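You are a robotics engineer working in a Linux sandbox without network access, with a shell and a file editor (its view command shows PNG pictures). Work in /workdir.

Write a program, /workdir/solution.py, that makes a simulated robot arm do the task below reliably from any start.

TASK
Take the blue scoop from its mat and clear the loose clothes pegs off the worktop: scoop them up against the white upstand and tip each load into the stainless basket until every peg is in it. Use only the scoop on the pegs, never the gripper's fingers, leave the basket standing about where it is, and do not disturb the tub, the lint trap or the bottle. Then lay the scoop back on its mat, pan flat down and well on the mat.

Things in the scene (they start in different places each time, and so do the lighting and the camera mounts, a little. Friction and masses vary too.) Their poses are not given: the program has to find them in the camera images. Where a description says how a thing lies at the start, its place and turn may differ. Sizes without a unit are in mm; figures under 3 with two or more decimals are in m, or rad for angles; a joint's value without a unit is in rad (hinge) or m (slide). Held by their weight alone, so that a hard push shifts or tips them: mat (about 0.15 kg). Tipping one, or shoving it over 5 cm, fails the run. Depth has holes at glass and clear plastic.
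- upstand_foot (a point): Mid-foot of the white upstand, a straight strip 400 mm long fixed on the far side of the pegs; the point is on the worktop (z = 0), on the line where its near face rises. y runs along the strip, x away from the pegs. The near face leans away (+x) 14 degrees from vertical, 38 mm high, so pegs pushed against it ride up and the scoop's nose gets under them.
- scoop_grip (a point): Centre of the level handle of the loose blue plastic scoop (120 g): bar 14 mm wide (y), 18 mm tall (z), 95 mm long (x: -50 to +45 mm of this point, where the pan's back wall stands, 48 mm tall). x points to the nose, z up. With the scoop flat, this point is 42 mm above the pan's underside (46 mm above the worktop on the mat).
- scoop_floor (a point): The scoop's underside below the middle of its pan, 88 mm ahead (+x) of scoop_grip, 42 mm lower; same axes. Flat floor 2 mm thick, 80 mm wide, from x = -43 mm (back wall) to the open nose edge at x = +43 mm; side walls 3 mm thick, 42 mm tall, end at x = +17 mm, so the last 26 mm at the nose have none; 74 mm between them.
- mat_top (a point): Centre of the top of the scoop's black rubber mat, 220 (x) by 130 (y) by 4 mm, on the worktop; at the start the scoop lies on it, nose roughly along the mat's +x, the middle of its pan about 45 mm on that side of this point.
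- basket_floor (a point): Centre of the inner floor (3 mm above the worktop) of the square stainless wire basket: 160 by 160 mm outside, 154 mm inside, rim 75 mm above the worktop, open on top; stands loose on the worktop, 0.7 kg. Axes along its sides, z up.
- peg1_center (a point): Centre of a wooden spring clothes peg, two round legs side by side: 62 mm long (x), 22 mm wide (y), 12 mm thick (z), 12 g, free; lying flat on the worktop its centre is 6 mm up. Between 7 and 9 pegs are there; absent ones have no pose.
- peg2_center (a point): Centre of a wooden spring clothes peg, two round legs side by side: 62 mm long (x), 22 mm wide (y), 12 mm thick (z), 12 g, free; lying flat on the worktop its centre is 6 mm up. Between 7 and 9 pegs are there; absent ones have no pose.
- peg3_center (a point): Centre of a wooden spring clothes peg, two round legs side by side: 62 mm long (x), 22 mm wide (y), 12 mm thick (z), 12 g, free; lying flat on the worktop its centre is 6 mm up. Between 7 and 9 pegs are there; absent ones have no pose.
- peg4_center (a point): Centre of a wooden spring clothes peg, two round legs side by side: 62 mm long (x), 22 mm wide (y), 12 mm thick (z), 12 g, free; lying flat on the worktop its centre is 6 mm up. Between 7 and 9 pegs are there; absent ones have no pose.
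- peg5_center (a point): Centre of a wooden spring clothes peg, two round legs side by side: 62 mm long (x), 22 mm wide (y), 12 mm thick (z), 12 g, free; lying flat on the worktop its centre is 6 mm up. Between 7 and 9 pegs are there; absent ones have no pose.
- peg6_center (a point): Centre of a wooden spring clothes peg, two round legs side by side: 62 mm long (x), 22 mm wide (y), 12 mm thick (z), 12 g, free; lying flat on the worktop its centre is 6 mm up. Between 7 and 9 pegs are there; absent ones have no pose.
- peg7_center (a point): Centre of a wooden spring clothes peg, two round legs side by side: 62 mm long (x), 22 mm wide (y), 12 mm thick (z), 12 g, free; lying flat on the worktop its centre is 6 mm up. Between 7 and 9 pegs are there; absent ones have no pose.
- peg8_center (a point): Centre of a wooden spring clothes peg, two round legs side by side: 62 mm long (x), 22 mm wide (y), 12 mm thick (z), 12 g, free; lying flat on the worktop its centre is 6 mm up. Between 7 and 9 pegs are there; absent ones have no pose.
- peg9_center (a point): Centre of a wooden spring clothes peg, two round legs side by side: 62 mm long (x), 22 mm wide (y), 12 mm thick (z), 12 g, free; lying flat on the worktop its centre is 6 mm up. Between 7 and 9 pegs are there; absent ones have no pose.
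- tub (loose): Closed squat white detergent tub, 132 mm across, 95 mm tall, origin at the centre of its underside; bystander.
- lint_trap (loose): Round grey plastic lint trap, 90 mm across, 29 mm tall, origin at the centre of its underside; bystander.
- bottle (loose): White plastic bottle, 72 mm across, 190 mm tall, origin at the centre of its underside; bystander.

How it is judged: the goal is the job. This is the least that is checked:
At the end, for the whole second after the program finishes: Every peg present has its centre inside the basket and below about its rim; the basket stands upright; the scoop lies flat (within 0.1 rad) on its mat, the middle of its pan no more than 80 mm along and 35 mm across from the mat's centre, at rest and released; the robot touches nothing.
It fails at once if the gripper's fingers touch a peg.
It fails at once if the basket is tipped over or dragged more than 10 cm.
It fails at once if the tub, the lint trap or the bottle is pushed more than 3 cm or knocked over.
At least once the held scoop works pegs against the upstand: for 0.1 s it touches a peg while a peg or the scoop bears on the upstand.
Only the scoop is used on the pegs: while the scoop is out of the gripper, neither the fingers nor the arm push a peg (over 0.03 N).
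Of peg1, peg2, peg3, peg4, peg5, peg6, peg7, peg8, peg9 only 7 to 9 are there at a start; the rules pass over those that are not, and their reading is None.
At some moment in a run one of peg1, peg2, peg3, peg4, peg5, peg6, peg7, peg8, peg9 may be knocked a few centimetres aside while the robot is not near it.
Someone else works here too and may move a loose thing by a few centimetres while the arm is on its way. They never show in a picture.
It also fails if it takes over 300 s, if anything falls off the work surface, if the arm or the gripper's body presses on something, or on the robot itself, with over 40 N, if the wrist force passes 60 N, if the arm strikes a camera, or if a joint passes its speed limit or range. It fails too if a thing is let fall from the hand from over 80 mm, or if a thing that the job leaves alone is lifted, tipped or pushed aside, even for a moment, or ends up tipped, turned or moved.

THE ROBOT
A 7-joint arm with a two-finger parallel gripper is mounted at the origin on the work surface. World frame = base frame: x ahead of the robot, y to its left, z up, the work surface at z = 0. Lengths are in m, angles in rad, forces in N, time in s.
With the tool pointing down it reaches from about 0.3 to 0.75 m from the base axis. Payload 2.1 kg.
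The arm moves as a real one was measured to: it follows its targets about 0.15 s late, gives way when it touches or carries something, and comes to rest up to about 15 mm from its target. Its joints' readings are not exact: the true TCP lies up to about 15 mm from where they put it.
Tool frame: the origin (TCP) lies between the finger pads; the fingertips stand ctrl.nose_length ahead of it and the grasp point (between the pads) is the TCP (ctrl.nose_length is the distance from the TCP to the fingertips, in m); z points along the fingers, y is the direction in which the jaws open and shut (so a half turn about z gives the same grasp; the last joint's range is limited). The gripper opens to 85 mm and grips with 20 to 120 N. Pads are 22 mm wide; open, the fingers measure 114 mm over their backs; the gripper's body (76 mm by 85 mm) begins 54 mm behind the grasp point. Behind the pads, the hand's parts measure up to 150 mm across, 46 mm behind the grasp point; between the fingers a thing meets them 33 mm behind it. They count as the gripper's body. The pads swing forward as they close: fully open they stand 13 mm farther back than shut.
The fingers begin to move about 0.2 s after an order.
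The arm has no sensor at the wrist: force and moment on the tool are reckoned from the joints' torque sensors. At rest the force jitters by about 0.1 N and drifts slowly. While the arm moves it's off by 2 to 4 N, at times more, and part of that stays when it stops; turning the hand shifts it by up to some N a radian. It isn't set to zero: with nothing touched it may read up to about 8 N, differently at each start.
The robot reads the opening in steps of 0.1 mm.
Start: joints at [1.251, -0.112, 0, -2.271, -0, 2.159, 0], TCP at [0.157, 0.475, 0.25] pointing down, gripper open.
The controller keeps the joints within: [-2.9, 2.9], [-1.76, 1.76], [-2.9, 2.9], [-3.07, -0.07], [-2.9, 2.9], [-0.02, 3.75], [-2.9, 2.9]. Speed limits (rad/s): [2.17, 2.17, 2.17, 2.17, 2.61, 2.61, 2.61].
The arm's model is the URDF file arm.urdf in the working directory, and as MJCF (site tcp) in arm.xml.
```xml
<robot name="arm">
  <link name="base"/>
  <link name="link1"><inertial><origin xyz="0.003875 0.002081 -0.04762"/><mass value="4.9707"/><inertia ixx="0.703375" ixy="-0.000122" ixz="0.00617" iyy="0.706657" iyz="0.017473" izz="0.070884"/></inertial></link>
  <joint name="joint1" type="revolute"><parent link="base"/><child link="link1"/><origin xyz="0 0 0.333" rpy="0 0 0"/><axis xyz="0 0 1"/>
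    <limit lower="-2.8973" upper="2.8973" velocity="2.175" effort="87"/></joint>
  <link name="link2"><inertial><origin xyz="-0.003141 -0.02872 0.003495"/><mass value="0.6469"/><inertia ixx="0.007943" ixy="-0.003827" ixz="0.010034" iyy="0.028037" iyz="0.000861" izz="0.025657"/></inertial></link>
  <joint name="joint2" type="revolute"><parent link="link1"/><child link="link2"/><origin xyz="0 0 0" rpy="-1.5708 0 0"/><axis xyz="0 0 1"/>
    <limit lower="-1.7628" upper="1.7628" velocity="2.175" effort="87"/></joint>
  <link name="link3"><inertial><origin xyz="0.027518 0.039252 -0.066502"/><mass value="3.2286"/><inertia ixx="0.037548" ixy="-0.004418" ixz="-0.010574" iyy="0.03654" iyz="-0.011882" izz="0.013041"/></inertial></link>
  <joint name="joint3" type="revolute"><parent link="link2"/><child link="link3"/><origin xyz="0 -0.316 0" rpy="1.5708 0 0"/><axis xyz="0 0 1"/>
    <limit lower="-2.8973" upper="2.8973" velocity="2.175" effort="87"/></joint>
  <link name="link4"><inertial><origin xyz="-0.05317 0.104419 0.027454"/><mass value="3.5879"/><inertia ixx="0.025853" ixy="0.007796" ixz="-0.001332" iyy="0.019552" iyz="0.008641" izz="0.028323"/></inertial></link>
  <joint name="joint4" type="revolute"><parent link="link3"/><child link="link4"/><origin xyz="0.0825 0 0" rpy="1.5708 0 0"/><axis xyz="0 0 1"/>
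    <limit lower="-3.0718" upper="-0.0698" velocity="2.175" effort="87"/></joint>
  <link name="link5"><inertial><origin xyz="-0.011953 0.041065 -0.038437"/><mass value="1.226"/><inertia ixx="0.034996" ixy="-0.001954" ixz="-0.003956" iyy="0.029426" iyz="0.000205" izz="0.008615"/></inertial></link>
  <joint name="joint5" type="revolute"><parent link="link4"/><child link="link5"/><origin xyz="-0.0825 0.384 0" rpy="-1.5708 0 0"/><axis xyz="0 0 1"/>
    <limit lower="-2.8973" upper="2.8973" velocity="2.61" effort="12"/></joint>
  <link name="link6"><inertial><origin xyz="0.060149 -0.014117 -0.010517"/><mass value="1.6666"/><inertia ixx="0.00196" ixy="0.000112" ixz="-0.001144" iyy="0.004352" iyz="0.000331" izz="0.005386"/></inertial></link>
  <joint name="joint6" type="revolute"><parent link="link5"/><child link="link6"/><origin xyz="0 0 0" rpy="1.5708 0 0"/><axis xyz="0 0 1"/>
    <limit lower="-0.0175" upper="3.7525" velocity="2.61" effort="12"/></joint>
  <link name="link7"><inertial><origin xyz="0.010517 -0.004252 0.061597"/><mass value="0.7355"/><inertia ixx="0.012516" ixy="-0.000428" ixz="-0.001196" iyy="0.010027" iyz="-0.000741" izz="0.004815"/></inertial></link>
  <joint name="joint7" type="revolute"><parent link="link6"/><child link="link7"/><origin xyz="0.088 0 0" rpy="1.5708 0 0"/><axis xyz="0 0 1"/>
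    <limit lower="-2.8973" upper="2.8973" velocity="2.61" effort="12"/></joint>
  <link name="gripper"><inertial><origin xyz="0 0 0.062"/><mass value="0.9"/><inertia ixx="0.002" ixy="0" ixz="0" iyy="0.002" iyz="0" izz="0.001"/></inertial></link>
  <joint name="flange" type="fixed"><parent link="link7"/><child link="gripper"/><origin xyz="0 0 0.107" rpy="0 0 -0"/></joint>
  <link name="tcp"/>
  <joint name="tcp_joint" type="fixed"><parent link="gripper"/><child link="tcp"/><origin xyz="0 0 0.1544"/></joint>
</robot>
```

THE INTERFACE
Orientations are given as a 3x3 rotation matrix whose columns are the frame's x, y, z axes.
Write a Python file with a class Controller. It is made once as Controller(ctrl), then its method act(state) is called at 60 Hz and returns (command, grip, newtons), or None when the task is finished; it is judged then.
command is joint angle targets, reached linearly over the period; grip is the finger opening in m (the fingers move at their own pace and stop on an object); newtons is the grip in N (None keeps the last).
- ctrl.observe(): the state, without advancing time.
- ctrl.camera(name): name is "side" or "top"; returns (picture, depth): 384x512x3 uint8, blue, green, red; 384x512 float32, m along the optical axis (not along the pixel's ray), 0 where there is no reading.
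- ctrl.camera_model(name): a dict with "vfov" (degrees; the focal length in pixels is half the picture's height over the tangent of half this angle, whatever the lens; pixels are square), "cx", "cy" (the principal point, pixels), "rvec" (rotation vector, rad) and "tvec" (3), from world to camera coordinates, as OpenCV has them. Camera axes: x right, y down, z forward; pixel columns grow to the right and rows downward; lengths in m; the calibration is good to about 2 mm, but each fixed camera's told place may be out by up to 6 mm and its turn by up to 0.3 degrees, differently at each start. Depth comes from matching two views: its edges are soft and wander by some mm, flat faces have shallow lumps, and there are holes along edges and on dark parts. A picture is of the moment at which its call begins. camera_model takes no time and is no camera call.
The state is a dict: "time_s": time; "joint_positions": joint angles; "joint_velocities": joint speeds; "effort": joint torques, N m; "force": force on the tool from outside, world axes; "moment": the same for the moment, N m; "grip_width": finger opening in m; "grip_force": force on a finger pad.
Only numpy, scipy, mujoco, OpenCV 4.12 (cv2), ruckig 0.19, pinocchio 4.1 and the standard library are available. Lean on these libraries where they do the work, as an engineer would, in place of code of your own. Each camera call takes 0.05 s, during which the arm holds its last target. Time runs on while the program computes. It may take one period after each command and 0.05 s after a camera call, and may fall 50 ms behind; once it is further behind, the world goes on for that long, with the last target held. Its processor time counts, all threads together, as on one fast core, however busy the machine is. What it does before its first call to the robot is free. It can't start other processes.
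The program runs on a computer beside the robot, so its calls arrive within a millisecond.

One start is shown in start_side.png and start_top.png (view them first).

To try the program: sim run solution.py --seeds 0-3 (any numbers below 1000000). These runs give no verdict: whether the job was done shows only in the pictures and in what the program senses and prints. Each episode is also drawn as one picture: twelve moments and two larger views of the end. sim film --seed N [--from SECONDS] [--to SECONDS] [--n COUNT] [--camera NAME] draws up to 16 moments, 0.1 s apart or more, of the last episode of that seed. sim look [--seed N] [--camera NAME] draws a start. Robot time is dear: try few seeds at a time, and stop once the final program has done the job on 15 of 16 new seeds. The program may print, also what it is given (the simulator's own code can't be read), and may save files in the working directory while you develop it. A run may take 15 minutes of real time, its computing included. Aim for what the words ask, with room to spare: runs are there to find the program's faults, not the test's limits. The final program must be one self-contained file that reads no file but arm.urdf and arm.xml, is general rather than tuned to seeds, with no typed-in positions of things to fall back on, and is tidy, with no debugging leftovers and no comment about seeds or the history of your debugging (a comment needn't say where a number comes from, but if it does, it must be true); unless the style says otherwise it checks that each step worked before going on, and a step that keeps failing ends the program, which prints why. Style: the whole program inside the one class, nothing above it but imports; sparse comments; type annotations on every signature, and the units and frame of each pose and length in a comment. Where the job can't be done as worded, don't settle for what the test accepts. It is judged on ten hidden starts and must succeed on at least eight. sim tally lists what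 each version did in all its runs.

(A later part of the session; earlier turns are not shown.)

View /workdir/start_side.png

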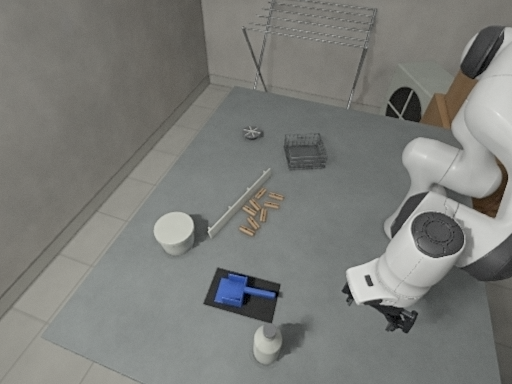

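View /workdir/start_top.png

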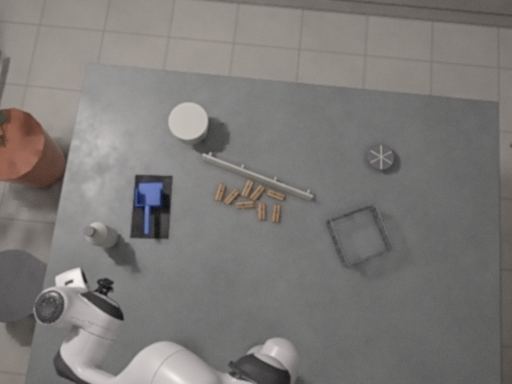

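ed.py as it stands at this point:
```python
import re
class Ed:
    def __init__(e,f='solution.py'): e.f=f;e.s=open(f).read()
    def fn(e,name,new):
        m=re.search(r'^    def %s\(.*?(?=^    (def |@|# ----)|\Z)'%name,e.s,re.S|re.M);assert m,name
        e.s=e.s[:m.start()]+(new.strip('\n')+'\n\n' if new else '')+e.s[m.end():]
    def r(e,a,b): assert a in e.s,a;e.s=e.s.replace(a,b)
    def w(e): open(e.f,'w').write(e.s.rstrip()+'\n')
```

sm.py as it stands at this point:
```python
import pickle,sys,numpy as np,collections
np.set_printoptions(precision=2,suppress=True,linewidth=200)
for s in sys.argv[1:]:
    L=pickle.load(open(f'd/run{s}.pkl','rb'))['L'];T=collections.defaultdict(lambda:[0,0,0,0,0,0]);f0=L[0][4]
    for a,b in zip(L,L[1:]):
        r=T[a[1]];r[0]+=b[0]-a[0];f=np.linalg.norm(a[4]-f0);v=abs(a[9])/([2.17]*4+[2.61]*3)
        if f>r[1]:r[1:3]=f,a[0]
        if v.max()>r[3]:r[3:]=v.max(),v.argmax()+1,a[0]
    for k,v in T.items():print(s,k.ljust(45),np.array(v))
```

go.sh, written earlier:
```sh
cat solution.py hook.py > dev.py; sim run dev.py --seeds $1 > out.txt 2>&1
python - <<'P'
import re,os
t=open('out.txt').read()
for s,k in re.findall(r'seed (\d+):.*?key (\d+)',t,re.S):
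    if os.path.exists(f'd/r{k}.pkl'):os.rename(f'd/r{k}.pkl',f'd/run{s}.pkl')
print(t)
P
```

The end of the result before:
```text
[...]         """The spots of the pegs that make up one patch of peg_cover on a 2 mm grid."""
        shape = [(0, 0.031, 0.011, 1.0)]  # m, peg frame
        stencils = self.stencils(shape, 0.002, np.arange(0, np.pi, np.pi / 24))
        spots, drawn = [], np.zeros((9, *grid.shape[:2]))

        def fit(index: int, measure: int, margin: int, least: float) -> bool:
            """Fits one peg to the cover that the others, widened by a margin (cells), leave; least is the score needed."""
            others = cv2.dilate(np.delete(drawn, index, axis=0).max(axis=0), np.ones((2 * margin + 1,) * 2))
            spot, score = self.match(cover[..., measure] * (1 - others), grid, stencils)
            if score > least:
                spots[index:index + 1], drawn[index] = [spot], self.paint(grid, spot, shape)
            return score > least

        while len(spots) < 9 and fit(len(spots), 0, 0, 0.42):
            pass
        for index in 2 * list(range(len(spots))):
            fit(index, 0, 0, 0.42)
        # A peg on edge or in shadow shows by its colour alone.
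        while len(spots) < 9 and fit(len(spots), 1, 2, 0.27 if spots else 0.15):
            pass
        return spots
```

```bash
cd /workdir; python - <<'E'
from ed import *
e=Ed()
e.r('''            yield from self.move(self.pose_at(self.advanced(self.pose[[0, 1, 3]], -0.025), z, self.RAKE_PITCH), pace=0.4)
''','''            off_wall = self.advanced(self.pose[[0, 1, 3]], -0.025)
            yield from self.move(self.pose_at(off_wall, z, self.RAKE_PITCH), pace=0.4)
''')
e.r('''            poses = np.vstack([np.linspace(self.pose, middle, 4)[1:], np.linspace(middle, way[0], 4)[1:3], way, leaving])
''','''            carry = np.linspace(self.pose, middle, 4)[1:], np.linspace(middle, way[0], 4)[1:3]
            poses = np.vstack([*carry, way, leaving])
''')
e.r('gain: float = 2.5, bearing: float | None = None) ->','gain: float = 2.5,\n              bearing: float | None = None) ->')
e.r('''        torque = inertial + damping @ velocity + self.FRICTION * np.tanh(velocity / 0.015) + self.bias''','''        friction = self.FRICTION * np.tanh(velocity / 0.015)
        torque = inertial + damping @ velocity + friction + self.bias''')
e.r('Fits one peg to the cover that the others, widened by a margin (cells), leave; least is the score needed.','Fits one peg to what the others, widened by a margin (cells), leave, if it scores over least.')
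e.r('''# m, world z of the nose between upstand, basket and mat''','# m, world z of the nose between upstand and basket')
e.r('''                self.pose_at''','''                self.pose_at''') if False else None
e.r('''    def calibrate(self, pegs''','''    def calibrate(self, pegs''')
e.r('''    def plan_stroke(''','''    # ---- Choosing the next pass ----

    def plan_stroke(''')
e.r('''    def lower_to(''','''    # ---- Working the scoop ----

    def lower_to(''')
e.r('''        shape = [(0, 0.008, 0.2, 2.0), (0, 0.03, 0.22, -1.0)]
''','''        shape = [(0, 0.008, 0.2, 2.0), (0, 0.03, 0.22, -1.0)]  # m, about the crest's middle
''')
e.r('''        shape = [(0, 0.1, 0.1, -0.4)''','''        # A raised square ring with low ground on both sides: m, basket frame.
        shape = [(0, 0.1, 0.1, -0.4)''')
e.w()
e=Ed('hook.py');e.r("V=s.look(2);sc=","V=s.look(2);s.track_basket(V);sc=");e.w()
E
cp hook.py hook0.py; cat >> hook.py <<'E'
    nn=0;ld=0
    def plan_stroke(s,p,m):
        r=super().plan_stroke(p,m);s.nn+=1
        return (r[0],False) if s.nn==2 else r
    def lay_down(s):
        s.ld+=1;yield from super().lay_down()
    def resting_spot(s): return super().resting_spot()+([0,.03,0] if s.ld==1 else 0)
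E
bash go.sh 13 | grep -v -E 'loaded True|key|aside'; python sm.py 13 | grep -E 'rake|return'; cp hook0.py hook.py
```

```text
seed 13: ran (145.16 s, 3.98 s of it while the program computed)
  peaks (forces smoothed over 0.04 s; joint_speed as a share of its limit): {'wrist_N': 10.86, 'joint_speed': 0.69}; upsets: ['basket was moved 32 mm at 28.8 s', 'peg2 knocked at 58.6 s']
  printed:
    0.0 basket [ 0.428 -0.354  1.5  ]
    0.0 mat [0.536 0.322 2.82 ]
    0.0 scoop [ 0.624  0.304 -0.292]
    5.1 scoop [ 0.624  0.303 -0.296]
    7.8 sight [0.001 0.001 0.    0.    0.    0.   ] shift [0. 0. 0.]
    11.1 pegs 9 [[-31, -68, 81], [-76, -57, 21], [-77, -88, 6], [-101, 6, 104], [-26, 95, 66], [-80, 74, 179], [-38, -10, 6], [-39, 24, 6], [-79, 120, 171]]
    18.0 sight [-0.002  0.003  0.     0.     0.     0.   ] shift [0.    0.    0.002]
    19.2 stroke [-0.135  0.008] 0.0
    21.8   turn [0.    0.004 0.   ]
    24.9   push gap 0.002
    30.4 basket [ 0.412 -0.382  1.5  ]
    34.6 pegs 6 [[-77, -88, 6], [-76, -57, 21], [-31, -68, 81], [-26, 95, 66], [-80, 74, 179], [-79, 120, 171]]
    34.6 rake [-0.086  0.156] -1.38 0.139
    47.7 pegs 6 [[-76, -57, 21], [-77, -88, 6], [-60, -10, 36], [-31, -68, 81], [-65, -29, 14], [-15, 89, 89]]
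    47.7 stroke [-0.126 -0.068] 0.0
    52.9   turn [0.    0.007 0.   ]
    56.1   push gap 0.000
    65.5 pegs 4 [[-41, -69, 14], [-59, 3, 21], [-15, 1, 89], [-15, 89, 89]]
    65.5 stroke [-0.108  0.002] 0.0
    69.5   turn [0.    0.013 0.   ]
    72.5   push gap 0.000
    81.9 pegs 2 [[-41, -69, 14], [-15, 89, 89]]
    81.9 stroke [-0.09 -0.07] 0.0
    85.7   turn [0.    0.015 0.   ]
    88.5   push gap -0.000
    97.8 pegs 1 [[-15, 89, 89]]
    97.8 stroke [-0.044  0.09 ] 0.0
    101.9   turn [0.    0.015 0.   ]
    103.7   push gap 0.002
    113.5 pegs 0 []
    117.2   loaded False
    117.2 pegs 0 []
    No peg is left on the worktop or in the scoop.
    120.0 sight [ 0.001 -0.006  0.     0.     0.     0.   ] shift [-0.002  0.003  0.002]
    120.0 mat [0.536 0.322 2.82 ]
    126.0 scoop [ 0.609  0.324 -0.333]
    126.0 mat [0.536 0.322 2.82 ]
    126.0   turn [ 0.    -0.054  0.   ]
    128.1 scoop [ 0.61   0.324 -0.329]
    130.8 sight [0. 0. 0. 0. 0. 0.] shift [-0.001 -0.003  0.002]
    136.1 sight [0.002 0.002 0.    0.    0.    0.   ] shift [-0.001 -0.003  0.002]
    136.1 mat [0.536 0.322 2.82 ]
    142.5 scoop [ 0.608  0.295 -0.317]
    142.5 mat [0.536 0.322 2.82 ]
    The scoop is back on its mat.
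    142.5 END basket [ 0.412 -0.382  1.5  ] pegs 0 pan on mat [-0.034  0.003]
seed 13 drawn, picture: /workdir/pics/film_37_13.png
1 run

13 clear_pegs/work_pegs/rake/lower_to/move       [ 3.01  6.35 36.45  0.36  4.   35.88]
13 clear_pegs/work_pegs/rake/touch_down/hold     [ 0.25  3.08 37.85  0.04  2.   37.85]
13 clear_pegs/work_pegs/rake/touch_down          [ 1.92  4.61 39.03  0.06  2.   38.  ]
13 clear_pegs/work_pegs/rake                     [ 2.92  7.09 41.67  0.05  1.   40.88]
13 clear_pegs/work_pegs/rake/move                [ 1.3   7.06 43.1   0.15  2.   43.23]
13 clear_pegs/work_pegs/rake/hold                [ 0.1   5.87 44.02  0.02  2.   44.  ]
13 return_scoop/lay_down/move                    [ 10.5    6.32 134.28   0.34   5.   118.23]
13 return_scoop/lay_down/hold                    [  1.     4.15 119.55   0.04   2.   119.82]
13 return_scoop/lay_down/touch_down/hold         [  0.5    4.21 121.18   0.01   4.   137.33]
13 return_scoop/lay_down/touch_down              [  2.6    5.26 137.62   0.04   2.   137.7 ]
13 return_scoop/lay_down/set_jaws                [  1.67   6.2  139.05   0.01   4.   139.1 ]
13 return_scoop/lay_down/set_jaws/hold           [  1.     4.27 140.28   0.     5.   123.4 ]
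13 return_scoop/take_scoop/move                  [  6.05   6.58 127.02   0.27   6.   127.23]
13 return_scoop/take_scoop/hold                  [  0.55   4.64 128.03   0.02   2.   128.05]
13 return_scoop/take_scoop/set_jaws              [  0.93   5.28 131.08   0.01   2.   130.9 ]
13 return_scoop/take_scoop/set_jaws/hold         [  0.5    7.48 131.78   0.02   6.   131.78]
```

```bash
cd /workdir; md5sum solution.py; sim run solution.py --seeds 500-507; cat > ends.py <<'E'
import cv2,numpy as np,glob,sys,os
T=[]
for s in range(int(sys.argv[1]),int(sys.argv[2])+1):
    a=cv2.imread(max(glob.glob(f'pics/film_*_{s}.png'),key=os.path.getmtime));a=np.hstack([a[745:1065,60:560],a[745:1065,740:1080]]);a=cv2.resize(a,None,fx=1.2,fy=1.2);cv2.putText(a,str(s),(5,20),0,.7,(0,255,255),2);T.append(a)
cv2.imwrite('o.png',np.vstack([np.hstack(T[i:i+2]) for i in range(0,len(T),2)]))
E
python ends.py 500 507
```

View /workdir/o.png

```text
3b410ea3a54b17f07d908954ea0ee694  solution.py
seed 500: ran (103.1 s, 2.23 s of it while the program computed)
  peaks (forces smoothed over 0.04 s; joint_speed as a share of its limit): {'wrist_N': 11.18, 'joint_speed': 0.67}; upsets: ['basket was moved 22 mm at 33.1 s']
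  printed:
    No peg is left on the worktop or in the scoop.
    The scoop is back on its mat.
seed 501: ran (91.92 s, 2.34 s of it while the program computed)
  peaks (forces smoothed over 0.04 s; joint_speed as a share of its limit): {'wrist_N': 10.78, 'joint_speed': 0.45}; upsets: ['peg8 knocked at 13.1 s']
  printed:
    No peg is left on the worktop or in the scoop.
    The scoop is back on its mat.
seed 502: ran (106.25 s, 2.33 s of it while the program computed)
  peaks (forces smoothed over 0.04 s; joint_speed as a share of its limit): {'wrist_N': 11.01, 'joint_speed': 0.65}; upsets: ['basket was moved 20 mm at 29.4 s', 'peg2 knocked at 53.7 s']
  printed:
    No peg is left on the worktop or in the scoop.
    The scoop is back on its mat.
seed 503: ran (143.75 s, 2.62 s of it while the program computed)
  peaks (forces smoothed over 0.04 s; joint_speed as a share of its limit): {'wrist_N': 14.06, 'joint_speed': 0.66}; upsets: ['peg8 knocked at 57.5 s']
  printed:
    No peg is left on the worktop or in the scoop.
    The scoop is back on its mat.
seed 504: ran (81.97 s, 1.97 s of it while the program computed)
  peaks (forces smoothed over 0.04 s; joint_speed as a share of its limit): {'wrist_N': 12.22, 'joint_speed': 0.69}; upsets: ['peg2 knocked at 51.5 s']
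  printed:
    No peg is left on the worktop or in the scoop.
    The scoop is back on its mat.
seed 505: ran (138.23 s, 2.7 s of it while the program computed)
  peaks (forces smoothed over 0.04 s; joint_speed as a share of its limit): {'wrist_N': 14.79, 'joint_speed': 0.57}; upsets: ['peg9 knocked at 26.0 s']
  printed:
    No peg is left on the worktop or in the scoop.
    The scoop is back on its mat.
seed 506: ran (104.32 s, 2.55 s of it while the program computed)
  peaks (forces smoothed over 0.04 s; joint_speed as a share of its limit): {'wrist_N': 18.17, 'joint_speed': 0.69}; upsets: ['basket was moved 34 mm at 29.5 s', 'peg9 knocked at 34.0 s']
  printed:
    Giving up on the pegs: 1 left where the scoop cannot get at them
    The scoop is back on its mat.
seed 507: ran (142.02 s, 3.32 s of it while the program computed)
  peaks (forces smoothed over 0.04 s; joint_speed as a share of its limit): {'wrist_N': 19.62, 'joint_speed': 0.74}; upsets: ['peg6 knocked at 14.9 s']
  printed:
    No peg is left on the worktop or in the scoop.
    The scoop is back on its mat.
seed 500 drawn, picture: /workdir/pics/film_45_500.png
seed 501 drawn, picture: /workdir/pics/film_45_501.png
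seed 502 drawn, picture: /workdir/pics/film_45_502.png
seed 503 drawn, picture: /workdir/pics/film_45_503.png
seed 504 drawn, picture: /workdir/pics/film_45_504.png
seed 505 drawn, picture: /workdir/pics/film_45_505.png
seed 506 drawn, picture: /workdir/pics/film_45_506.png
seed 507 drawn, picture: /workdir/pics/film_45_507.png
8 run
```

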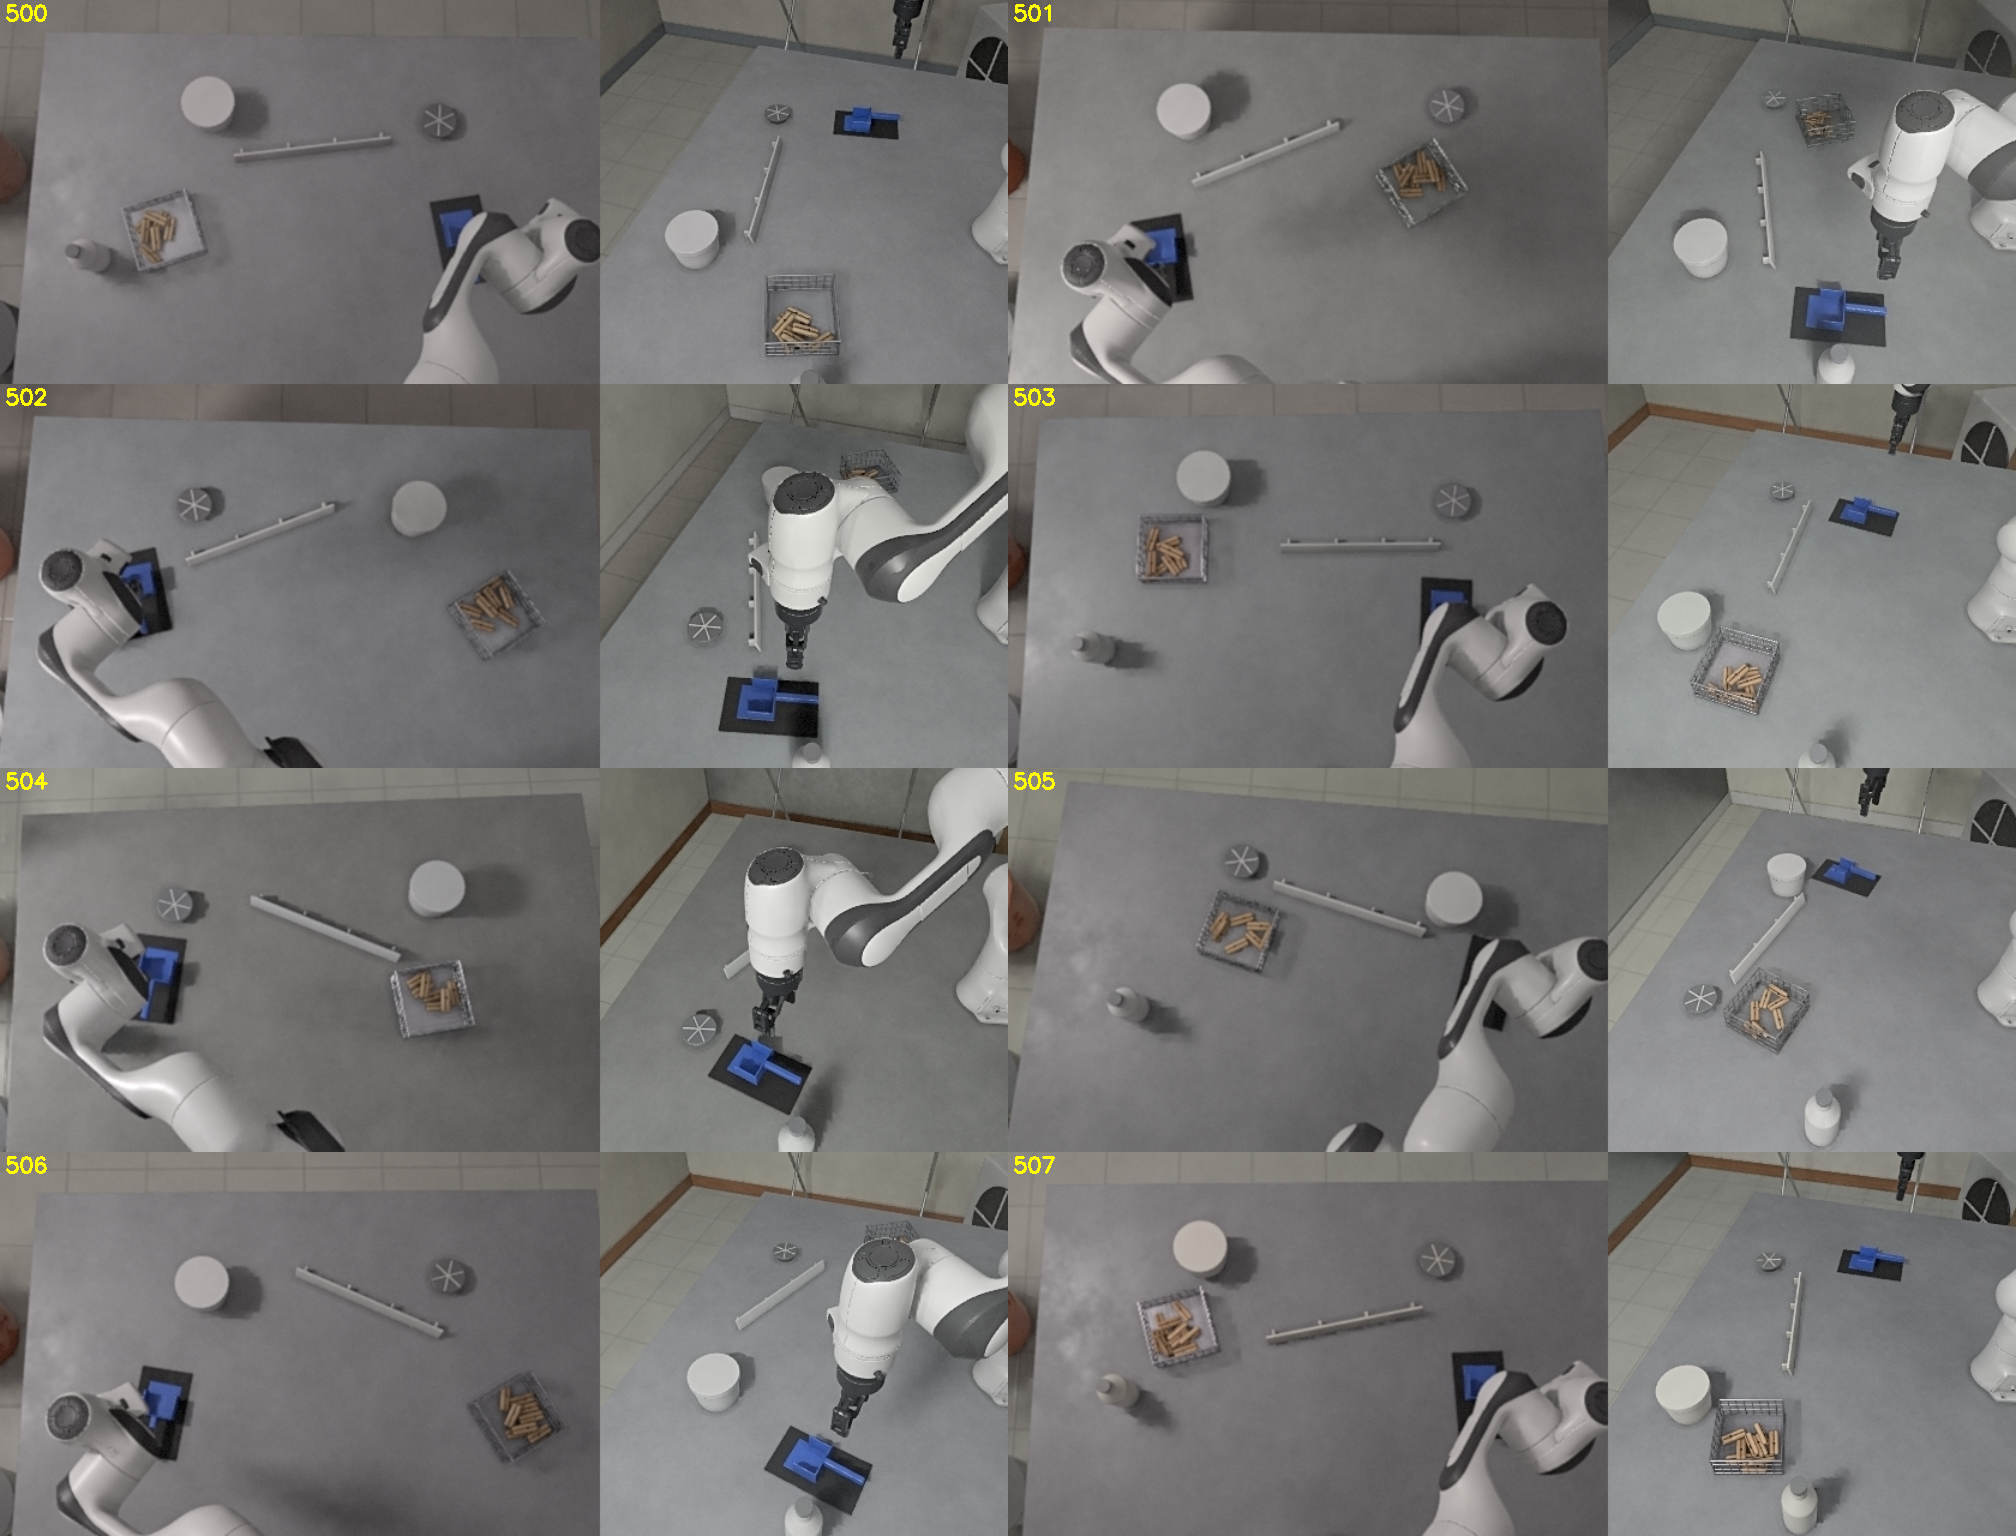

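```bash
cd /workdir && md5sum solution.py && cat solution.py | head -560
```

```bash
cd /workdir && sed -n 561,1100p solution.py; cat go.sh hook.py; ls pics | tail -20
```

```text
3b410ea3a54b17f07d908954ea0ee694  solution.py
from collections import deque
from itertools import product
from typing import Any, Generator

import cv2
import mujoco
import numpy as np
import ruckig
from scipy.interpolate import CubicSpline
from scipy.optimize import least_squares
from scipy.spatial import KDTree
from scipy.spatial.distance import cdist
from scipy.spatial.transform import Rotation
from scipy.special import expit


class Controller:
    """Scoops clothes pegs against an upstand and tips them into a basket.

    Units are m, rad, N and s throughout; the frame is the world's unless another is named.
    A "pose" is [x, y, z, yaw, pitch, roll] of the nose frame in the world, pitch > 0 being nose down.
    The nose frame has the scoop's axes and its origin under the middle of the nose edge.
    A "spot" is [x, y, yaw] of a thing on the worktop, in the world.
    """

    DT = 1 / 60  # s
    # Scoop floor, side walls, back wall and handle as (low corner, high corner): m, nose frame.
    SCOOP = np.array([
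        [[-0.086, -0.040, 0.0], [0.0, 0.040, 0.002]],
        [[-0.086, 0.037, 0.0], [-0.026, 0.040, 0.042]],
        [[-0.086, -0.040, 0.0], [-0.026, -0.037, 0.042]],
        [[-0.088, -0.040, 0.0], [-0.085, 0.040, 0.048]],
        [[-0.181, -0.007, 0.033], [-0.086, 0.007, 0.051]],
    ])
    FINGERS = np.array([[-0.160, -0.035, 0.015], [-0.102, 0.035, 0.080]])  # box, m, nose frame
    GRIP = np.array([-0.131, 0.0, 0.042])  # m, nose frame
    LEVEL_GRIP = np.diag([1.0, -1.0, -1.0])  # the nose frame's axes in the tool frame
    MAT_TOP = 0.004  # m, world z
    OPEN = 0.075  # m between the pads
    SQUEEZE = 120.0  # N
    TRAVEL_Z = 0.145  # m, world z of the nose between upstand and basket
    CLEAR_Z = 0.26  # m, world z of the nose at which the hand clears the bottle
    PUSH_PITCH, CARRY_PITCH, TIP_PITCH, RAKE_PITCH = 0.10, -0.30, 0.85, 0.80  # rad
    PRESS, PUSH_LIMIT = 4.0, 15.0  # N on the worktop, N against the upstand
    GRIP_STIFFNESS = 2500.0  # N/m, upward at the nose
    JOINT_SPEED = 1.3  # rad/s
    DEADLINE = 255.0  # s, no new stroke after this
    # The arm's response: stiffness and damping per joint, then at the TCP (3 linear, 3 angular); SI units.
    STIFFNESS = np.diag([40.0, 30, 50, 25, 35, 25, 10]), np.diag([400.0] * 3 + [15.0] * 3)
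    DAMPING = np.diag([6.7, 5.5, 6.2, 5.3, 5.3, 3.5, 1.7]), np.diag([24.0] * 3 + [1.8] * 3)
    FRICTION = np.array([0.4, 0.85, 0.4, 0.6, 1.0, 1.1, 0.3])  # N m

    def __init__(self, ctrl: Any) -> None:
        self.ctrl = ctrl
        cv2.setNumThreads(1)
        self.model = mujoco.MjModel.from_xml_path("arm.xml")
        self.data = mujoco.MjData(self.model)
        self.state = ctrl.observe()
        self.force = self.state["force"]  # N, world axes, smoothed
        self.cameras = {name: self.read_camera(name) for name in ("top", "side")}
        self.q = self.state["joint_positions"].copy()  # rad, joint reference
        self.trail = deque([self.q] * 5, maxlen=5)  # rad, recent references: the arm answers this late
        self.bias = np.zeros(7)  # N m, integral term
        self.press = 0.0  # N, commanded downward at the nose
        self.opening = self.OPEN
        self.nose_axes = self.LEVEL_GRIP
        self.shift = np.zeros(3)  # m, world: place as seen minus place by the joint readings
        self.pose = self.measured_pose()
        self.upstand = self.basket = self.mat = np.zeros(3)  # spots
        self.basket_home = None  # m, world xy to which the basket has to go back if it was eased aside
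        self.clutter = np.zeros((0, 3))  # m, world points on the bystanders
        self.steps = self.run()

    def act(self, state: dict) -> tuple[np.ndarray, float, float] | None:
        self.state = state
        self.force = 0.6 * self.force + 0.4 * state["force"]
        try:
            return next(self.steps, None)
        except RuntimeError as error:
            print(f"Stopped: {error}")
            return None

    # ---- The job ----

    def run(self) -> Generator:
        scoop = self.survey()
        yield from self.take_scoop(scoop)
        try:
            yield from self.clear_pegs()
        except RuntimeError as error:
            print(f"Giving up on the pegs: {error}")
        if not self.holding():
            raise RuntimeError("there is no scoop in the gripper to put back")
        yield from self.return_scoop()

    def survey(self) -> np.ndarray:
        """Squares the cameras with the worktop and each other, finds the things, returns the scoop's spot."""
        for view in self.look(4):
            self.level_camera(view)
        views = self.look(4)
        self.upstand = self.find_upstand(views)
        self.align_cameras(views)
        views = self.look(4)
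        self.upstand = self.find_upstand(views)
        basket, mat, scoop = self.find_basket(views), self.find_mat(views), self.find_scoop(views)
        for name, spot in (("basket", basket), ("mat", mat), ("scoop", scoop)):
            if spot is None:
                raise RuntimeError(f"cannot find the {name}")
        self.basket, self.mat, self.clutter = basket, mat, self.find_clutter(views[0])
        return scoop

    def take_scoop(self, spot: np.ndarray) -> Generator:
        fresh = False  # whether the spot comes from a look just before this approach
        for _ in range(5):
            yield from self.move(self.raised(), *(self.grasp_pose(spot, z) for z in (self.CLEAR_Z, 0.08)))
            yield from self.hold(0.15)
            seen = self.find_scoop(self.look(2))
            if seen is None and not fresh:
                spot, fresh = (yield from self.uncover_scoop(spot)), True
                continue
            spot, fresh = spot if seen is None else seen, False
            descent = [self.grasp_pose(spot, z) for z in (0.06, self.MAT_TOP)]
            if not (yield from self.move(*descent, pace=0.2, guard=10.0)):
                continue
            yield from self.hold(0.4)
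            seen = self.fit_scoop(self.look(1), self.pose_at(spot, self.MAT_TOP), held=True)
            if seen is not None and np.linalg.norm(seen[:2] - spot[:2]) > 0.012:
                spot = seen[[0, 1, 3]]
                continue
            yield from self.set_jaws(0.0)
            if self.holding():
                yield from self.move(self.raised(), pace=0.7)
                return
            yield from self.set_jaws(self.OPEN)
        yield from self.move(self.raised())
        raise RuntimeError("cannot grasp the scoop")

    def uncover_scoop(self, spot: np.ndarray) -> Generator:
        """Moves the arm clear of a spot and returns the spot at which the scoop then shows."""
        yield from self.stand_aside(spot)
        seen = self.find_scoop(self.look(3))
        if seen is None:
            raise RuntimeError("cannot see the scoop lying on its mat")
        return seen

    def set_jaws(self, opening: float) -> Generator:
        """Brings the pads gently to an opening (m)."""
        for self.opening in np.linspace(self.state["grip_width"], opening, 50):
            yield self.servo(self.pose, gain=0.0)
        yield from self.hold(0.5, gain=0.0)

    def clear_pegs(self) -> Generator:
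        pegs = yield from self.inspect()
        yield from self.calibrate(pegs)
        misses = []  # m, upstand y of the passes since the last one that lifted a peg
        while len(pegs):
            if self.state["time_s"] > self.DEADLINE:
                raise RuntimeError(f"out of time with {len(pegs)} left on the worktop")
            if len(misses) >= 8:
                raise RuntimeError(f"eight passes in a row came up empty, {len(pegs)} left on the worktop")
            if not self.holding():
                raise RuntimeError("the scoop has left the gripper")
            yield from self.work_pegs(pegs, misses)
            pegs = yield from self.inspect()
            if not len(pegs):
                pegs = yield from self.confirm_clear()
        print("No peg is left on the worktop or in the scoop.")
        if self.basket_home is not None and self.state["time_s"] < self.DEADLINE:
            yield from self.shift_basket(self.basket_home)

    def work_pegs(self, pegs: np.ndarray, misses: list[float]) -> Generator:
        """Scoops and tips one load, or first makes room for the flat scoop to get at a peg."""
        before = pegs[self.into(self.upstand, pegs[:, :2])[:, 0] < 0.012]
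        if not len(before):
            raise RuntimeError(f"{len(pegs)} left behind the upstand")
        start, promising = self.plan_stroke(before, misses)
        rake = None if promising and len(misses) != 4 else self.plan_rake(before)
        refuge = None if promising or self.basket_home is not None else self.plan_basket_shift(before)
        if rake is not None:
            misses.append(self.into(self.upstand, rake[0][:2])[1])
            yield from self.rake(*rake)
        elif refuge is not None:
            print("Easing the basket aside to get at a peg.")
            self.basket_home = self.basket[:2]
            yield from self.shift_basket(refuge)
        elif start is not None:
            misses.append(self.into(self.upstand, start[:2])[1])
            yield from self.stroke(start)
            if self.loaded():
                misses.clear()
                yield from self.tip_load()
        else:
            raise RuntimeError(f"{len(pegs)} left where the scoop cannot get at them")

    def confirm_clear(self) -> Generator:
        """Checks pan and worktop with the arm away from the basket; returns the spots of any pegs left."""
        for _ in range(3):
            over_mat = self.roomy(self.pose_at(self.resting_spot(), self.CLEAR_Z, self.CARRY_PITCH))
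            yield from self.move(self.raised(), over_mat)
            yield from self.hold(0.1)
            if not self.loaded():
                return (yield from self.inspect())
            if self.state["time_s"] > self.DEADLINE:
                break
            yield from self.tip_load()
        raise RuntimeError("a peg is stuck in the scoop")

    def inspect(self) -> Generator:
        """Returns the spots of the pegs on the worktop."""
        views = self.look(3)
        if self.hidden(views[0]):
            yield from self.stand_aside(self.upstand)
            views = self.look(3)
        self.track_basket(views)
        return self.find_pegs(views)

    def track_basket(self, views: list[dict]) -> bool:
        seen = self.find_basket(views, self.basket)
        if seen is not None:
            self.basket = seen
        return seen is not None

    def stand_aside(self, spot: np.ndarray, pace: float = 1.0) -> Generator:
        """Swings the arm out of the top camera's view of a spot."""
        there, here = np.arctan2(spot[1], spot[0]), np.arctan2(self.pose[1], self.pose[0])
        bearing = there + np.copysign(0.8, here - there)
        aside = np.array([0.58 * np.cos(bearing), 0.58 * np.sin(bearing), bearing])  # spot
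        yield from self.move(self.raised(), self.pose_at(aside, self.CLEAR_Z, -0.1), pace=pace)
        yield from self.hold(0.1)

    def calibrate(self, pegs: np.ndarray) -> Generator:
        """Ties the joint readings to the worktop by touch and to the cameras by sighting the scoop."""
        if not len(pegs):
            raise RuntimeError("cannot find any pegs")
        back = self.into(self.upstand, pegs[:, :2])[:, 0].min() - 0.06  # m, upstand frame
        spots = [self.lane_spot(back, y) for y in (0.0, 0.04, -0.04, 0.08, -0.08)]
        from_mat = [(abs(self.into(self.mat, spot[:2])) - [0.15, 0.105]).max() for spot in spots]  # m
        room = [min(self.clearance(spot, 0.18), gap, 0.05) for spot, gap in zip(spots, from_mat)]  # m
        if not (yield from self.lower_to(spots[np.argmax(room)], 0.03)):
            raise RuntimeError("something is in the way in front of the pegs")
        touch, _ = yield from self.touch_down()
        self.rebase(np.array([0.0, 0.0, -touch]))
        yield from self.move(self.varied(z=0.008))
        yield from self.hold(0.3)
        if not self.sight_scoop(self.look(3)):
            raise RuntimeError("cannot see the scoop in the gripper")
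        yield from self.move(self.varied(z=0.1))

    def sight_scoop(self, views: list[dict]) -> bool:
        """Corrects the believed place of the held scoop to where the cameras show it, if they do."""
        felt = self.measured_pose()
        seen = self.fit_scoop(views, felt, held=True)
        if seen is not None:
            self.rebase(seen[:3] - felt[:3])
        return seen is not None

    def turn_in_grip(self, turn: np.ndarray) -> None:
        """Corrects the believed lie of the scoop by a rotation vector (rad, nose frame) about the grip."""
        self.nose_axes = self.nose_axes @ Rotation.from_rotvec(turn).as_matrix()
        pose = self.pose_of(self.q)
        pose[3] = self.pose[3] + self.wrap(pose[3] - self.pose[3])
        self.pose = pose

    def rebase(self, offset: np.ndarray) -> None:
        """Corrects the believed place of the scoop by an offset (m, world) without moving it."""
        self.shift += offset
        self.pose[:3] += offset

    # ---- Choosing the next pass ----

    def plan_stroke(self, pegs: np.ndarray, misses: list[float]) -> tuple[np.ndarray | None, bool]:
        """The starting spot in the best open lane, if any meets a peg, and whether it takes one in whole."""
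        centres = self.into(self.upstand, pegs[:, :2])  # m, upstand frame, as are all lengths below
        half_x, half_y = self.peg_reach(pegs, self.upstand[2])
        lanes = np.arange(-0.17, 0.171, 0.002)[:, None]
        off = abs(centres[:, 1] - lanes)
        inside = expit((0.037 - off - half_y) / 0.003)
        struck = 1 - inside - expit((off - half_y - 0.040) / 0.003)
        # A peg struck by a side wall jams or is shoved aside, which is worst towards the upstand's ends.
        outward = np.maximum(centres[:, 1] * np.sign(centres[:, 1] - lanes), 0)
        score = (inside - (0.6 + (outward / 0.12) ** 2) * struck).sum(axis=1) + 3 * inside.max(axis=1)
        score -= np.exp(-((lanes - misses) / 0.004) ** 2).sum(axis=1)
        rear = np.where(off - half_y < 0.052, centres[:, 0] - half_x, 0.0).min(axis=1)
        for lane in np.argsort(-score):
            if off[lane].min() > 0.03:
                continue
            track = [self.lane_spot(x, lanes[lane, 0]) for x in np.linspace(rear[lane] - 0.018, 0, 4)]
            if min(self.clearance(spot, 0.18) for spot in track) > 0.012 and self.reaches(track[0], self.PUSH_PITCH):
                return track[0], inside[lane].max() > 0.5
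        return None, False

    def plan_rake(self, pegs: np.ndarray) -> tuple[np.ndarray, float] | None:
        """A starting spot and run (m) that shove the outermost possible peg before the upstand's middle."""
        from_middle = np.linalg.norm(pegs[:, :2] - self.lane_spot(-0.06, 0.0)[:2], axis=1)  # m
        strays = [index for index in np.argsort(-from_middle) if from_middle[index] > 0.05]
        corners = np.array([[0.012, 0.04], [0.012, -0.04], [-0.065, 0.04], [-0.065, -0.04]])  # m, nose's spot frame
        # Shifts of the line off the peg, and places for its end, are m along the upstand's x.
        for index, shift, end in product(strays, (0.0, -0.015, 0.015, -0.03, 0.03, -0.04), (-0.055, -0.08, -0.105)):
            through = self.advanced(np.r_[pegs[index, :2], self.upstand[2]], shift)[:2]  # m, world
            run = self.lane_spot(end, 0.0)[:2] - through  # m, world
            line = np.r_[through, np.arctan2(run[1], run[0])]
            centres = self.into(line, pegs[:, :2])  # m, line's frame
            half_x, half_y = self.peg_reach(pegs, line[2])
            back = centres[index, 0] - half_x[index] - 0.018  # m, line's frame
            if np.any((abs(centres[:, 0] - back) < half_x + 0.008) & (abs(centres[:, 1]) < half_y + 0.043)):
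                continue
            length = np.linalg.norm(run) - back - 0.02
            track = [self.advanced(line, back + x) for x in np.linspace(0, length, 12)]
            swept = self.into(self.upstand, np.vstack([self.out_of(spot, corners) for spot in track]))
            if np.any((swept[:, 0] > -0.006) & (abs(swept[:, 1]) < 0.22)):
                continue
            if min(self.clearance(spot, 0.07) for spot in track) > 0.008 and self.reaches(track[0], self.RAKE_PITCH):
                return track[0], length
        return None

    def plan_basket_shift(self, pegs: np.ndarray) -> np.ndarray | None:
        """A free world xy (m) a little further from the pegs for the basket, if it hems one in."""
        if cdist(pegs[:, :2], self.basket[None, :2]).min() > 0.26:
            return None
        best, furthest = None, abs(self.into(self.upstand, self.basket[:2])[1]) + 0.02  # m, upstand y
        foot = self.out_of(self.upstand, np.c_[np.zeros(21), np.linspace(-0.2, 0.2, 21)])  # m, world
        obstacles = np.vstack([foot, self.clutter[:, :2]])
        for yaw in self.basket[2] + np.arange(4) * np.pi / 2:
            spot = self.advanced(np.r_[self.basket[:2], yaw], 0.05)
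            aside = abs(self.into(self.upstand, spot[:2])[1])
            room = abs(self.into(spot, obstacles)).max(axis=1).min() - 0.08  # m
            if aside > furthest and room > 0.02 and self.reaches(self.advanced(spot, 0.077), self.RAKE_PITCH):
                best, furthest = spot[:2], aside
        return best

    @staticmethod
    def peg_reach(pegs: np.ndarray, yaw: float) -> tuple[np.ndarray, np.ndarray]:
        """How far (m) each peg reaches from its centre along and across a world heading."""
        along, across = abs(np.cos(pegs[:, 2] - yaw)), abs(np.sin(pegs[:, 2] - yaw))
        return 0.025 * along + 0.005 * across + 0.006, 0.025 * across + 0.005 * along + 0.006

    def reaches(self, spot: np.ndarray, pitch: float) -> bool:
        """Whether the arm can bring the nose from here down to a spot."""
        over, down = (self.roomy(self.pose_at(spot, z, pitch)) for z in (self.pose[2], 0.0))
        return self.joint_path(np.vstack([np.linspace(self.pose, over, 6), down])) is not None

    def lane_spot(self, x: float, y: float) -> np.ndarray:
        """The spot that faces the upstand at x, y (m, upstand frame)."""
        return np.r_[self.out_of(self.upstand, np.array([x, y])), self.upstand[2]]

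    def clearance(self, spot: np.ndarray, length: float) -> float:
        """The room (m) that basket and bystanders leave round the scoop over a length (m) behind a spot."""
        behind = np.linspace(0, length, 13)  # m
        half_width = np.interp(behind, [0.09, 0.1, 0.15, 0.16], [0.04, 0.03, 0.03, 0.01])  # m: pan, fingers, handle
        body = self.out_of(spot, np.vstack([np.c_[-behind, side * half_width] for side in (-1, 0, 1)]))  # m, world
        from_basket = abs(self.into(self.basket, body)).max(axis=1).min() - 0.08
        return cdist(body, self.clutter[:, :2]).min(initial=from_basket)

    # ---- Working the scoop ----

    def lower_to(self, spot: np.ndarray, z: float, pitch: float = PUSH_PITCH) -> Generator:
        """Brings the nose over a spot and down to a world z (m); returns False if it meets something."""
        poses = [self.roomy(self.pose_at(spot, height, pitch)) for height in (self.pose[2], z)]
        return (yield from self.move(*poses, guard=14.0))

    def touch_down(self) -> Generator:
        """Lowers the scoop until it bears; returns the nose's world z (m) at first touch and the free-air force (N)."""
        yield from self.hold(0.25)
        heights, readings = [], []
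        for _ in range(200):
            yield self.servo(self.varied(z=self.pose[2] - 0.015 * self.DT))
            z = self.measured_pose()[2]
            heights.append(z)
            readings.append(self.force)
            in_air = [force for height, force in zip(heights, readings) if height > z + 0.003]
            free = np.median(in_air[-30:] or readings[:10], axis=0)
            bearing = self.force[2] - free[2]
            if bearing > (3.0 if z - self.pose[2] > 0.002 else 7.0):
                return z + bearing / self.GRIP_STIFFNESS, free
        raise RuntimeError("the scoop meets no surface")

    def stroke(self, start: np.ndarray) -> Generator:
        """Slides the nose from a spot to the upstand and lifts what it has got under."""
        if not (yield from self.lower_to(start, 0.014)):
            yield from self.move(self.raised())
            return
        touch, free = yield from self.touch_down()
        # The handle creeps round between the pads, which shows in the height at which the nose touches.
        self.turn_in_grip(np.array([0.0, np.clip(-0.7 * touch / self.GRIP[0], -0.025, 0.025), 0.0]))
        if touch > 0.007:  # m: the scoop has come down on a peg
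            yield from self.move(self.raised())
            return
        yield from self.slide(0.0, free)
        if (yield from self.push(free)) > 0.003:
            yield from self.slide(-0.012, free)
            yield from self.push(free)
        yield from self.slide(-0.001, free)
        yield from self.lift_load()

    def push(self, free: np.ndarray) -> Generator:
        """Drives the nose at the upstand until it is stopped; returns the gap (m) left to the foot."""
        ahead = np.array([np.cos(self.upstand[2]), np.sin(self.upstand[2])])
        speed = 0.0  # m/s
        for _ in range(900):
            force, nose = self.force - free, self.measured_pose()
            gap, lag = -self.into(self.upstand, nose[:2])[0], (self.pose - nose)[:2] @ ahead
            resistance = -force[:2] @ ahead
            if resistance > (7.0 if gap < 0.003 and lag > 0.004 else self.PUSH_LIMIT) or gap < -0.012 or lag > 0.035:
                break
            speed = min(np.clip(2 * gap, 0.025, 0.06), speed + 0.2 * self.DT, 0.03 if resistance > 7.0 else 1.0)
            spot = self.advanced(self.pose[[0, 1, 3]], speed * self.DT)
            pose = self.roomy(self.pose_at(spot, self.pose[2], self.PUSH_PITCH))
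            yield self.servo(pose, 2.5 if resistance < 5.0 else 0.0, force[2])
        return gap

    def slide(self, distance: float, free: np.ndarray) -> Generator:
        """Slides the nose along its lane to a distance (m, ahead) from where it stands."""
        spot = self.pose[[0, 1, 3]]
        spot = self.advanced(spot, self.into(spot, self.measured_pose()[:2])[0] + distance)
        for pose in self.trajectory((self.roomy(self.pose_at(spot, self.pose[2], self.PUSH_PITCH)),), 0.7):
            yield self.servo(pose, 0.0, self.force[2] - free[2])

    def rake(self, start: np.ndarray, length: float) -> Generator:
        """Shoves a peg a length (m) from a spot with the scoop stood steeply, so that it needs little room."""
        if (yield from self.lower_to(start, 0.03, self.RAKE_PITCH)):
            _, free = yield from self.touch_down()
            goal = self.pose_at(self.advanced(start, length), self.pose[2], self.RAKE_PITCH)
            for pose in self.trajectory((goal,), 0.17):
                force = self.force - free
                if np.linalg.norm(force[:2]) > self.PUSH_LIMIT:
                    break
                yield self.servo(pose, bearing=force[2])
        yield from self.move(self.varied(z=self.TRAVEL_Z), pace=0.7)
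        yield from self.hold(0.1)

    def shift_basket(self, goal: np.ndarray) -> Generator:
        """Slides the basket to a world xy (m) with the nose against the inside of its wall."""
        run = goal - self.basket[:2]  # m, world
        start, z = np.r_[self.basket[:2], np.arctan2(run[1], run[0])], 0.055  # spot; m, world z
        if (yield from self.lower_to(self.advanced(start, 0.03), z, self.RAKE_PITCH)):
            end = self.advanced(np.r_[goal, start[2]], 0.077)
            yield from self.move(self.pose_at(end, z, self.RAKE_PITCH), pace=0.12, guard=self.PUSH_LIMIT)
            off_wall = self.advanced(self.pose[[0, 1, 3]], -0.025)
            yield from self.move(self.pose_at(off_wall, z, self.RAKE_PITCH), pace=0.4)
        yield from self.move(self.varied(z=self.TRAVEL_Z), pace=0.7)
        yield from self.hold(0.1)

    def lift_load(self) -> Generator:
        """Tilts the pan back and draws it away while low, so that no peg is carried over the upstand."""
        spot = self.pose[[0, 1, 3]]
        # Each step is m ahead, m of world z, and pitch.
        way = ((0.0, 0.016, -0.08), (-0.035, 0.032, -0.2), (-0.04, self.TRAVEL_Z, self.CARRY_PITCH))
        poses = [self.roomy(self.pose_at(self.advanced(spot, x), z, pitch)) for x, z, pitch in way]
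        yield from self.move(*poses, pace=0.5)
        yield from self.hold(0.1)

    def tip_load(self) -> Generator:
        for _ in range(3):
            yaw = self.tipping_yaw()
            arrival, level = self.tipping_poses(yaw)[:2]
            yield from self.move(self.halfway(arrival), arrival, level, pace=0.7)
            yield from self.hold(0.2)
            if not self.track_basket(self.look(3)):
                yield from self.stand_aside(self.basket, pace=0.6)
                if not self.track_basket(self.look(3)):
                    raise RuntimeError("the basket is no longer where it stood")
                level = self.tipping_poses(yaw)[1]
                yield from self.move(np.r_[level[:2], self.CLEAR_Z, level[3:]], level, pace=0.6)
            poured = yield from self.move(*self.tipping_poses(yaw)[1:], pace=0.6, guard=9.0)
            if poured:
                yield from self.hold(0.25)
            yield from self.move(self.varied(z=0.125), pace=0.7)
            yield from self.hold(0.1)
            if poured:
                return
        raise RuntimeError("the scoop keeps meeting something over the basket")

    def tipping_poses(self, yaw: float) -> list[np.ndarray]:
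        """The poses from arriving over the basket to pouring with the nose just under its rim."""
        spot = self.advanced(np.r_[self.basket[:2], yaw], -0.026)
        # Each step is m of world z, and pitch.
        way = ((self.TRAVEL_Z, self.CARRY_PITCH), (0.11, -0.05), (0.08, 0.35), (0.064, self.TIP_PITCH))
        return [self.pose_at(spot, z, pitch) for z, pitch in way]

    def tipping_yaw(self) -> float:
        """The heading over the basket that suits the arm best and keeps the hand from tall things."""
        best, least = None, np.inf
        tall = self.clutter[self.clutter[:, 2] > 0.11, :2]  # m, world
        spine = np.c_[np.linspace(-0.18, 0.04, 6), np.zeros(6)]  # m, nose's spot frame
        for yaw in self.basket[2] + np.arange(16) * np.pi / 8:
            if abs(self.wrap(yaw - self.pose[3])) > 2.0:
                continue
            way = self.tipping_poses(yaw)
            middle, leaving = self.halfway(way[0]), np.r_[way[-1][:2], self.TRAVEL_Z, way[-1][3:]]
            carry = np.linspace(self.pose, middle, 4)[1:], np.linspace(middle, way[0], 4)[1:3]
            poses = np.vstack([*carry, way, leaving])
            joints = self.joint_path(poses)
            if joints is None:
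                continue
            swept = np.vstack([self.out_of(pose[[0, 1, 3]], spine) for pose in poses])  # m, world
            clearance = cdist(swept, tall).min(initial=0.12)  # m
            strain = abs(joints[2:, 3] - np.clip(joints[2:, 3], -2.85, -1.2)).max()
            strain += max(0.0, abs(joints[:, 6]).max() - 2.2)
            cost = abs(np.diff(joints, axis=0)).max(axis=1).sum() + 6 * strain - 60 * clearance
            if cost < least:
                best, least = yaw, cost
        if best is None:
            raise RuntimeError("the basket is out of reach")
        return best

    def return_scoop(self) -> Generator:
        for attempt in range(2):
            yield from self.lay_down()
            views = self.look(2)
            spot = self.find_scoop(views)
            if spot is None:
                spot = yield from self.uncover_scoop(self.mat)
            self.track_mat(views)
            pan = self.into(self.mat, self.advanced(spot, -0.043)[:2])  # m, mat frame
            if np.all(abs(pan) < [0.065, 0.022]):
                print("The scoop is back on its mat.")
                return
            if attempt or self.state["time_s"] > self.DEADLINE:
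                break
            self.turn_in_grip(Rotation.from_matrix(self.nose_axes.T @ self.LEVEL_GRIP).as_rotvec())
            yield from self.take_scoop(spot)
        raise RuntimeError("the scoop lies off the middle of its mat")

    def lay_down(self) -> Generator:
        above = [self.pose_at(self.resting_spot(), z) for z in (self.CLEAR_Z, 0.06)]
        yield from self.move(self.raised(), *above)
        yield from self.hold(0.4)
        views = self.look(2)
        self.sight_scoop(views)
        self.track_mat(views)
        yield from self.move(*(self.pose_at(self.resting_spot(), z) for z in (0.04, 0.022)), pace=0.6)
        yield from self.touch_down()
        yield from self.set_jaws(self.OPEN)
        yield from self.move(self.raised(), pace=0.6)
        yield from self.hold(0.1)

    def track_mat(self, views: list[dict]) -> None:
        seen = self.find_mat(views, self.mat)
        if seen is not None:
            self.mat = seen

    def resting_spot(self) -> np.ndarray:
        """The nose's spot when the scoop lies along the mat, pointing away from the robot."""
        bearing = np.arctan2(self.mat[1], self.mat[0])
        yaw = bearing + self.wrap(2 * (self.mat[2] - bearing)) / 2
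        return np.r_[self.mat[:2] + 0.078 * np.array([np.cos(yaw), np.sin(yaw)]), yaw]

    def holding(self) -> bool:
        return 0.009 < self.state["grip_width"] < 0.019  # m between the pads

    # ---- Geometry ----

    @staticmethod
    def wrap(angle: float | np.ndarray) -> float | np.ndarray:
        return (angle + np.pi) % (2 * np.pi) - np.pi

    @staticmethod
    def into(spot: np.ndarray, points: np.ndarray) -> np.ndarray:
        """World xy (m) to xy (m) in a spot's frame."""
        c, s = np.cos(spot[2]), np.sin(spot[2])
```

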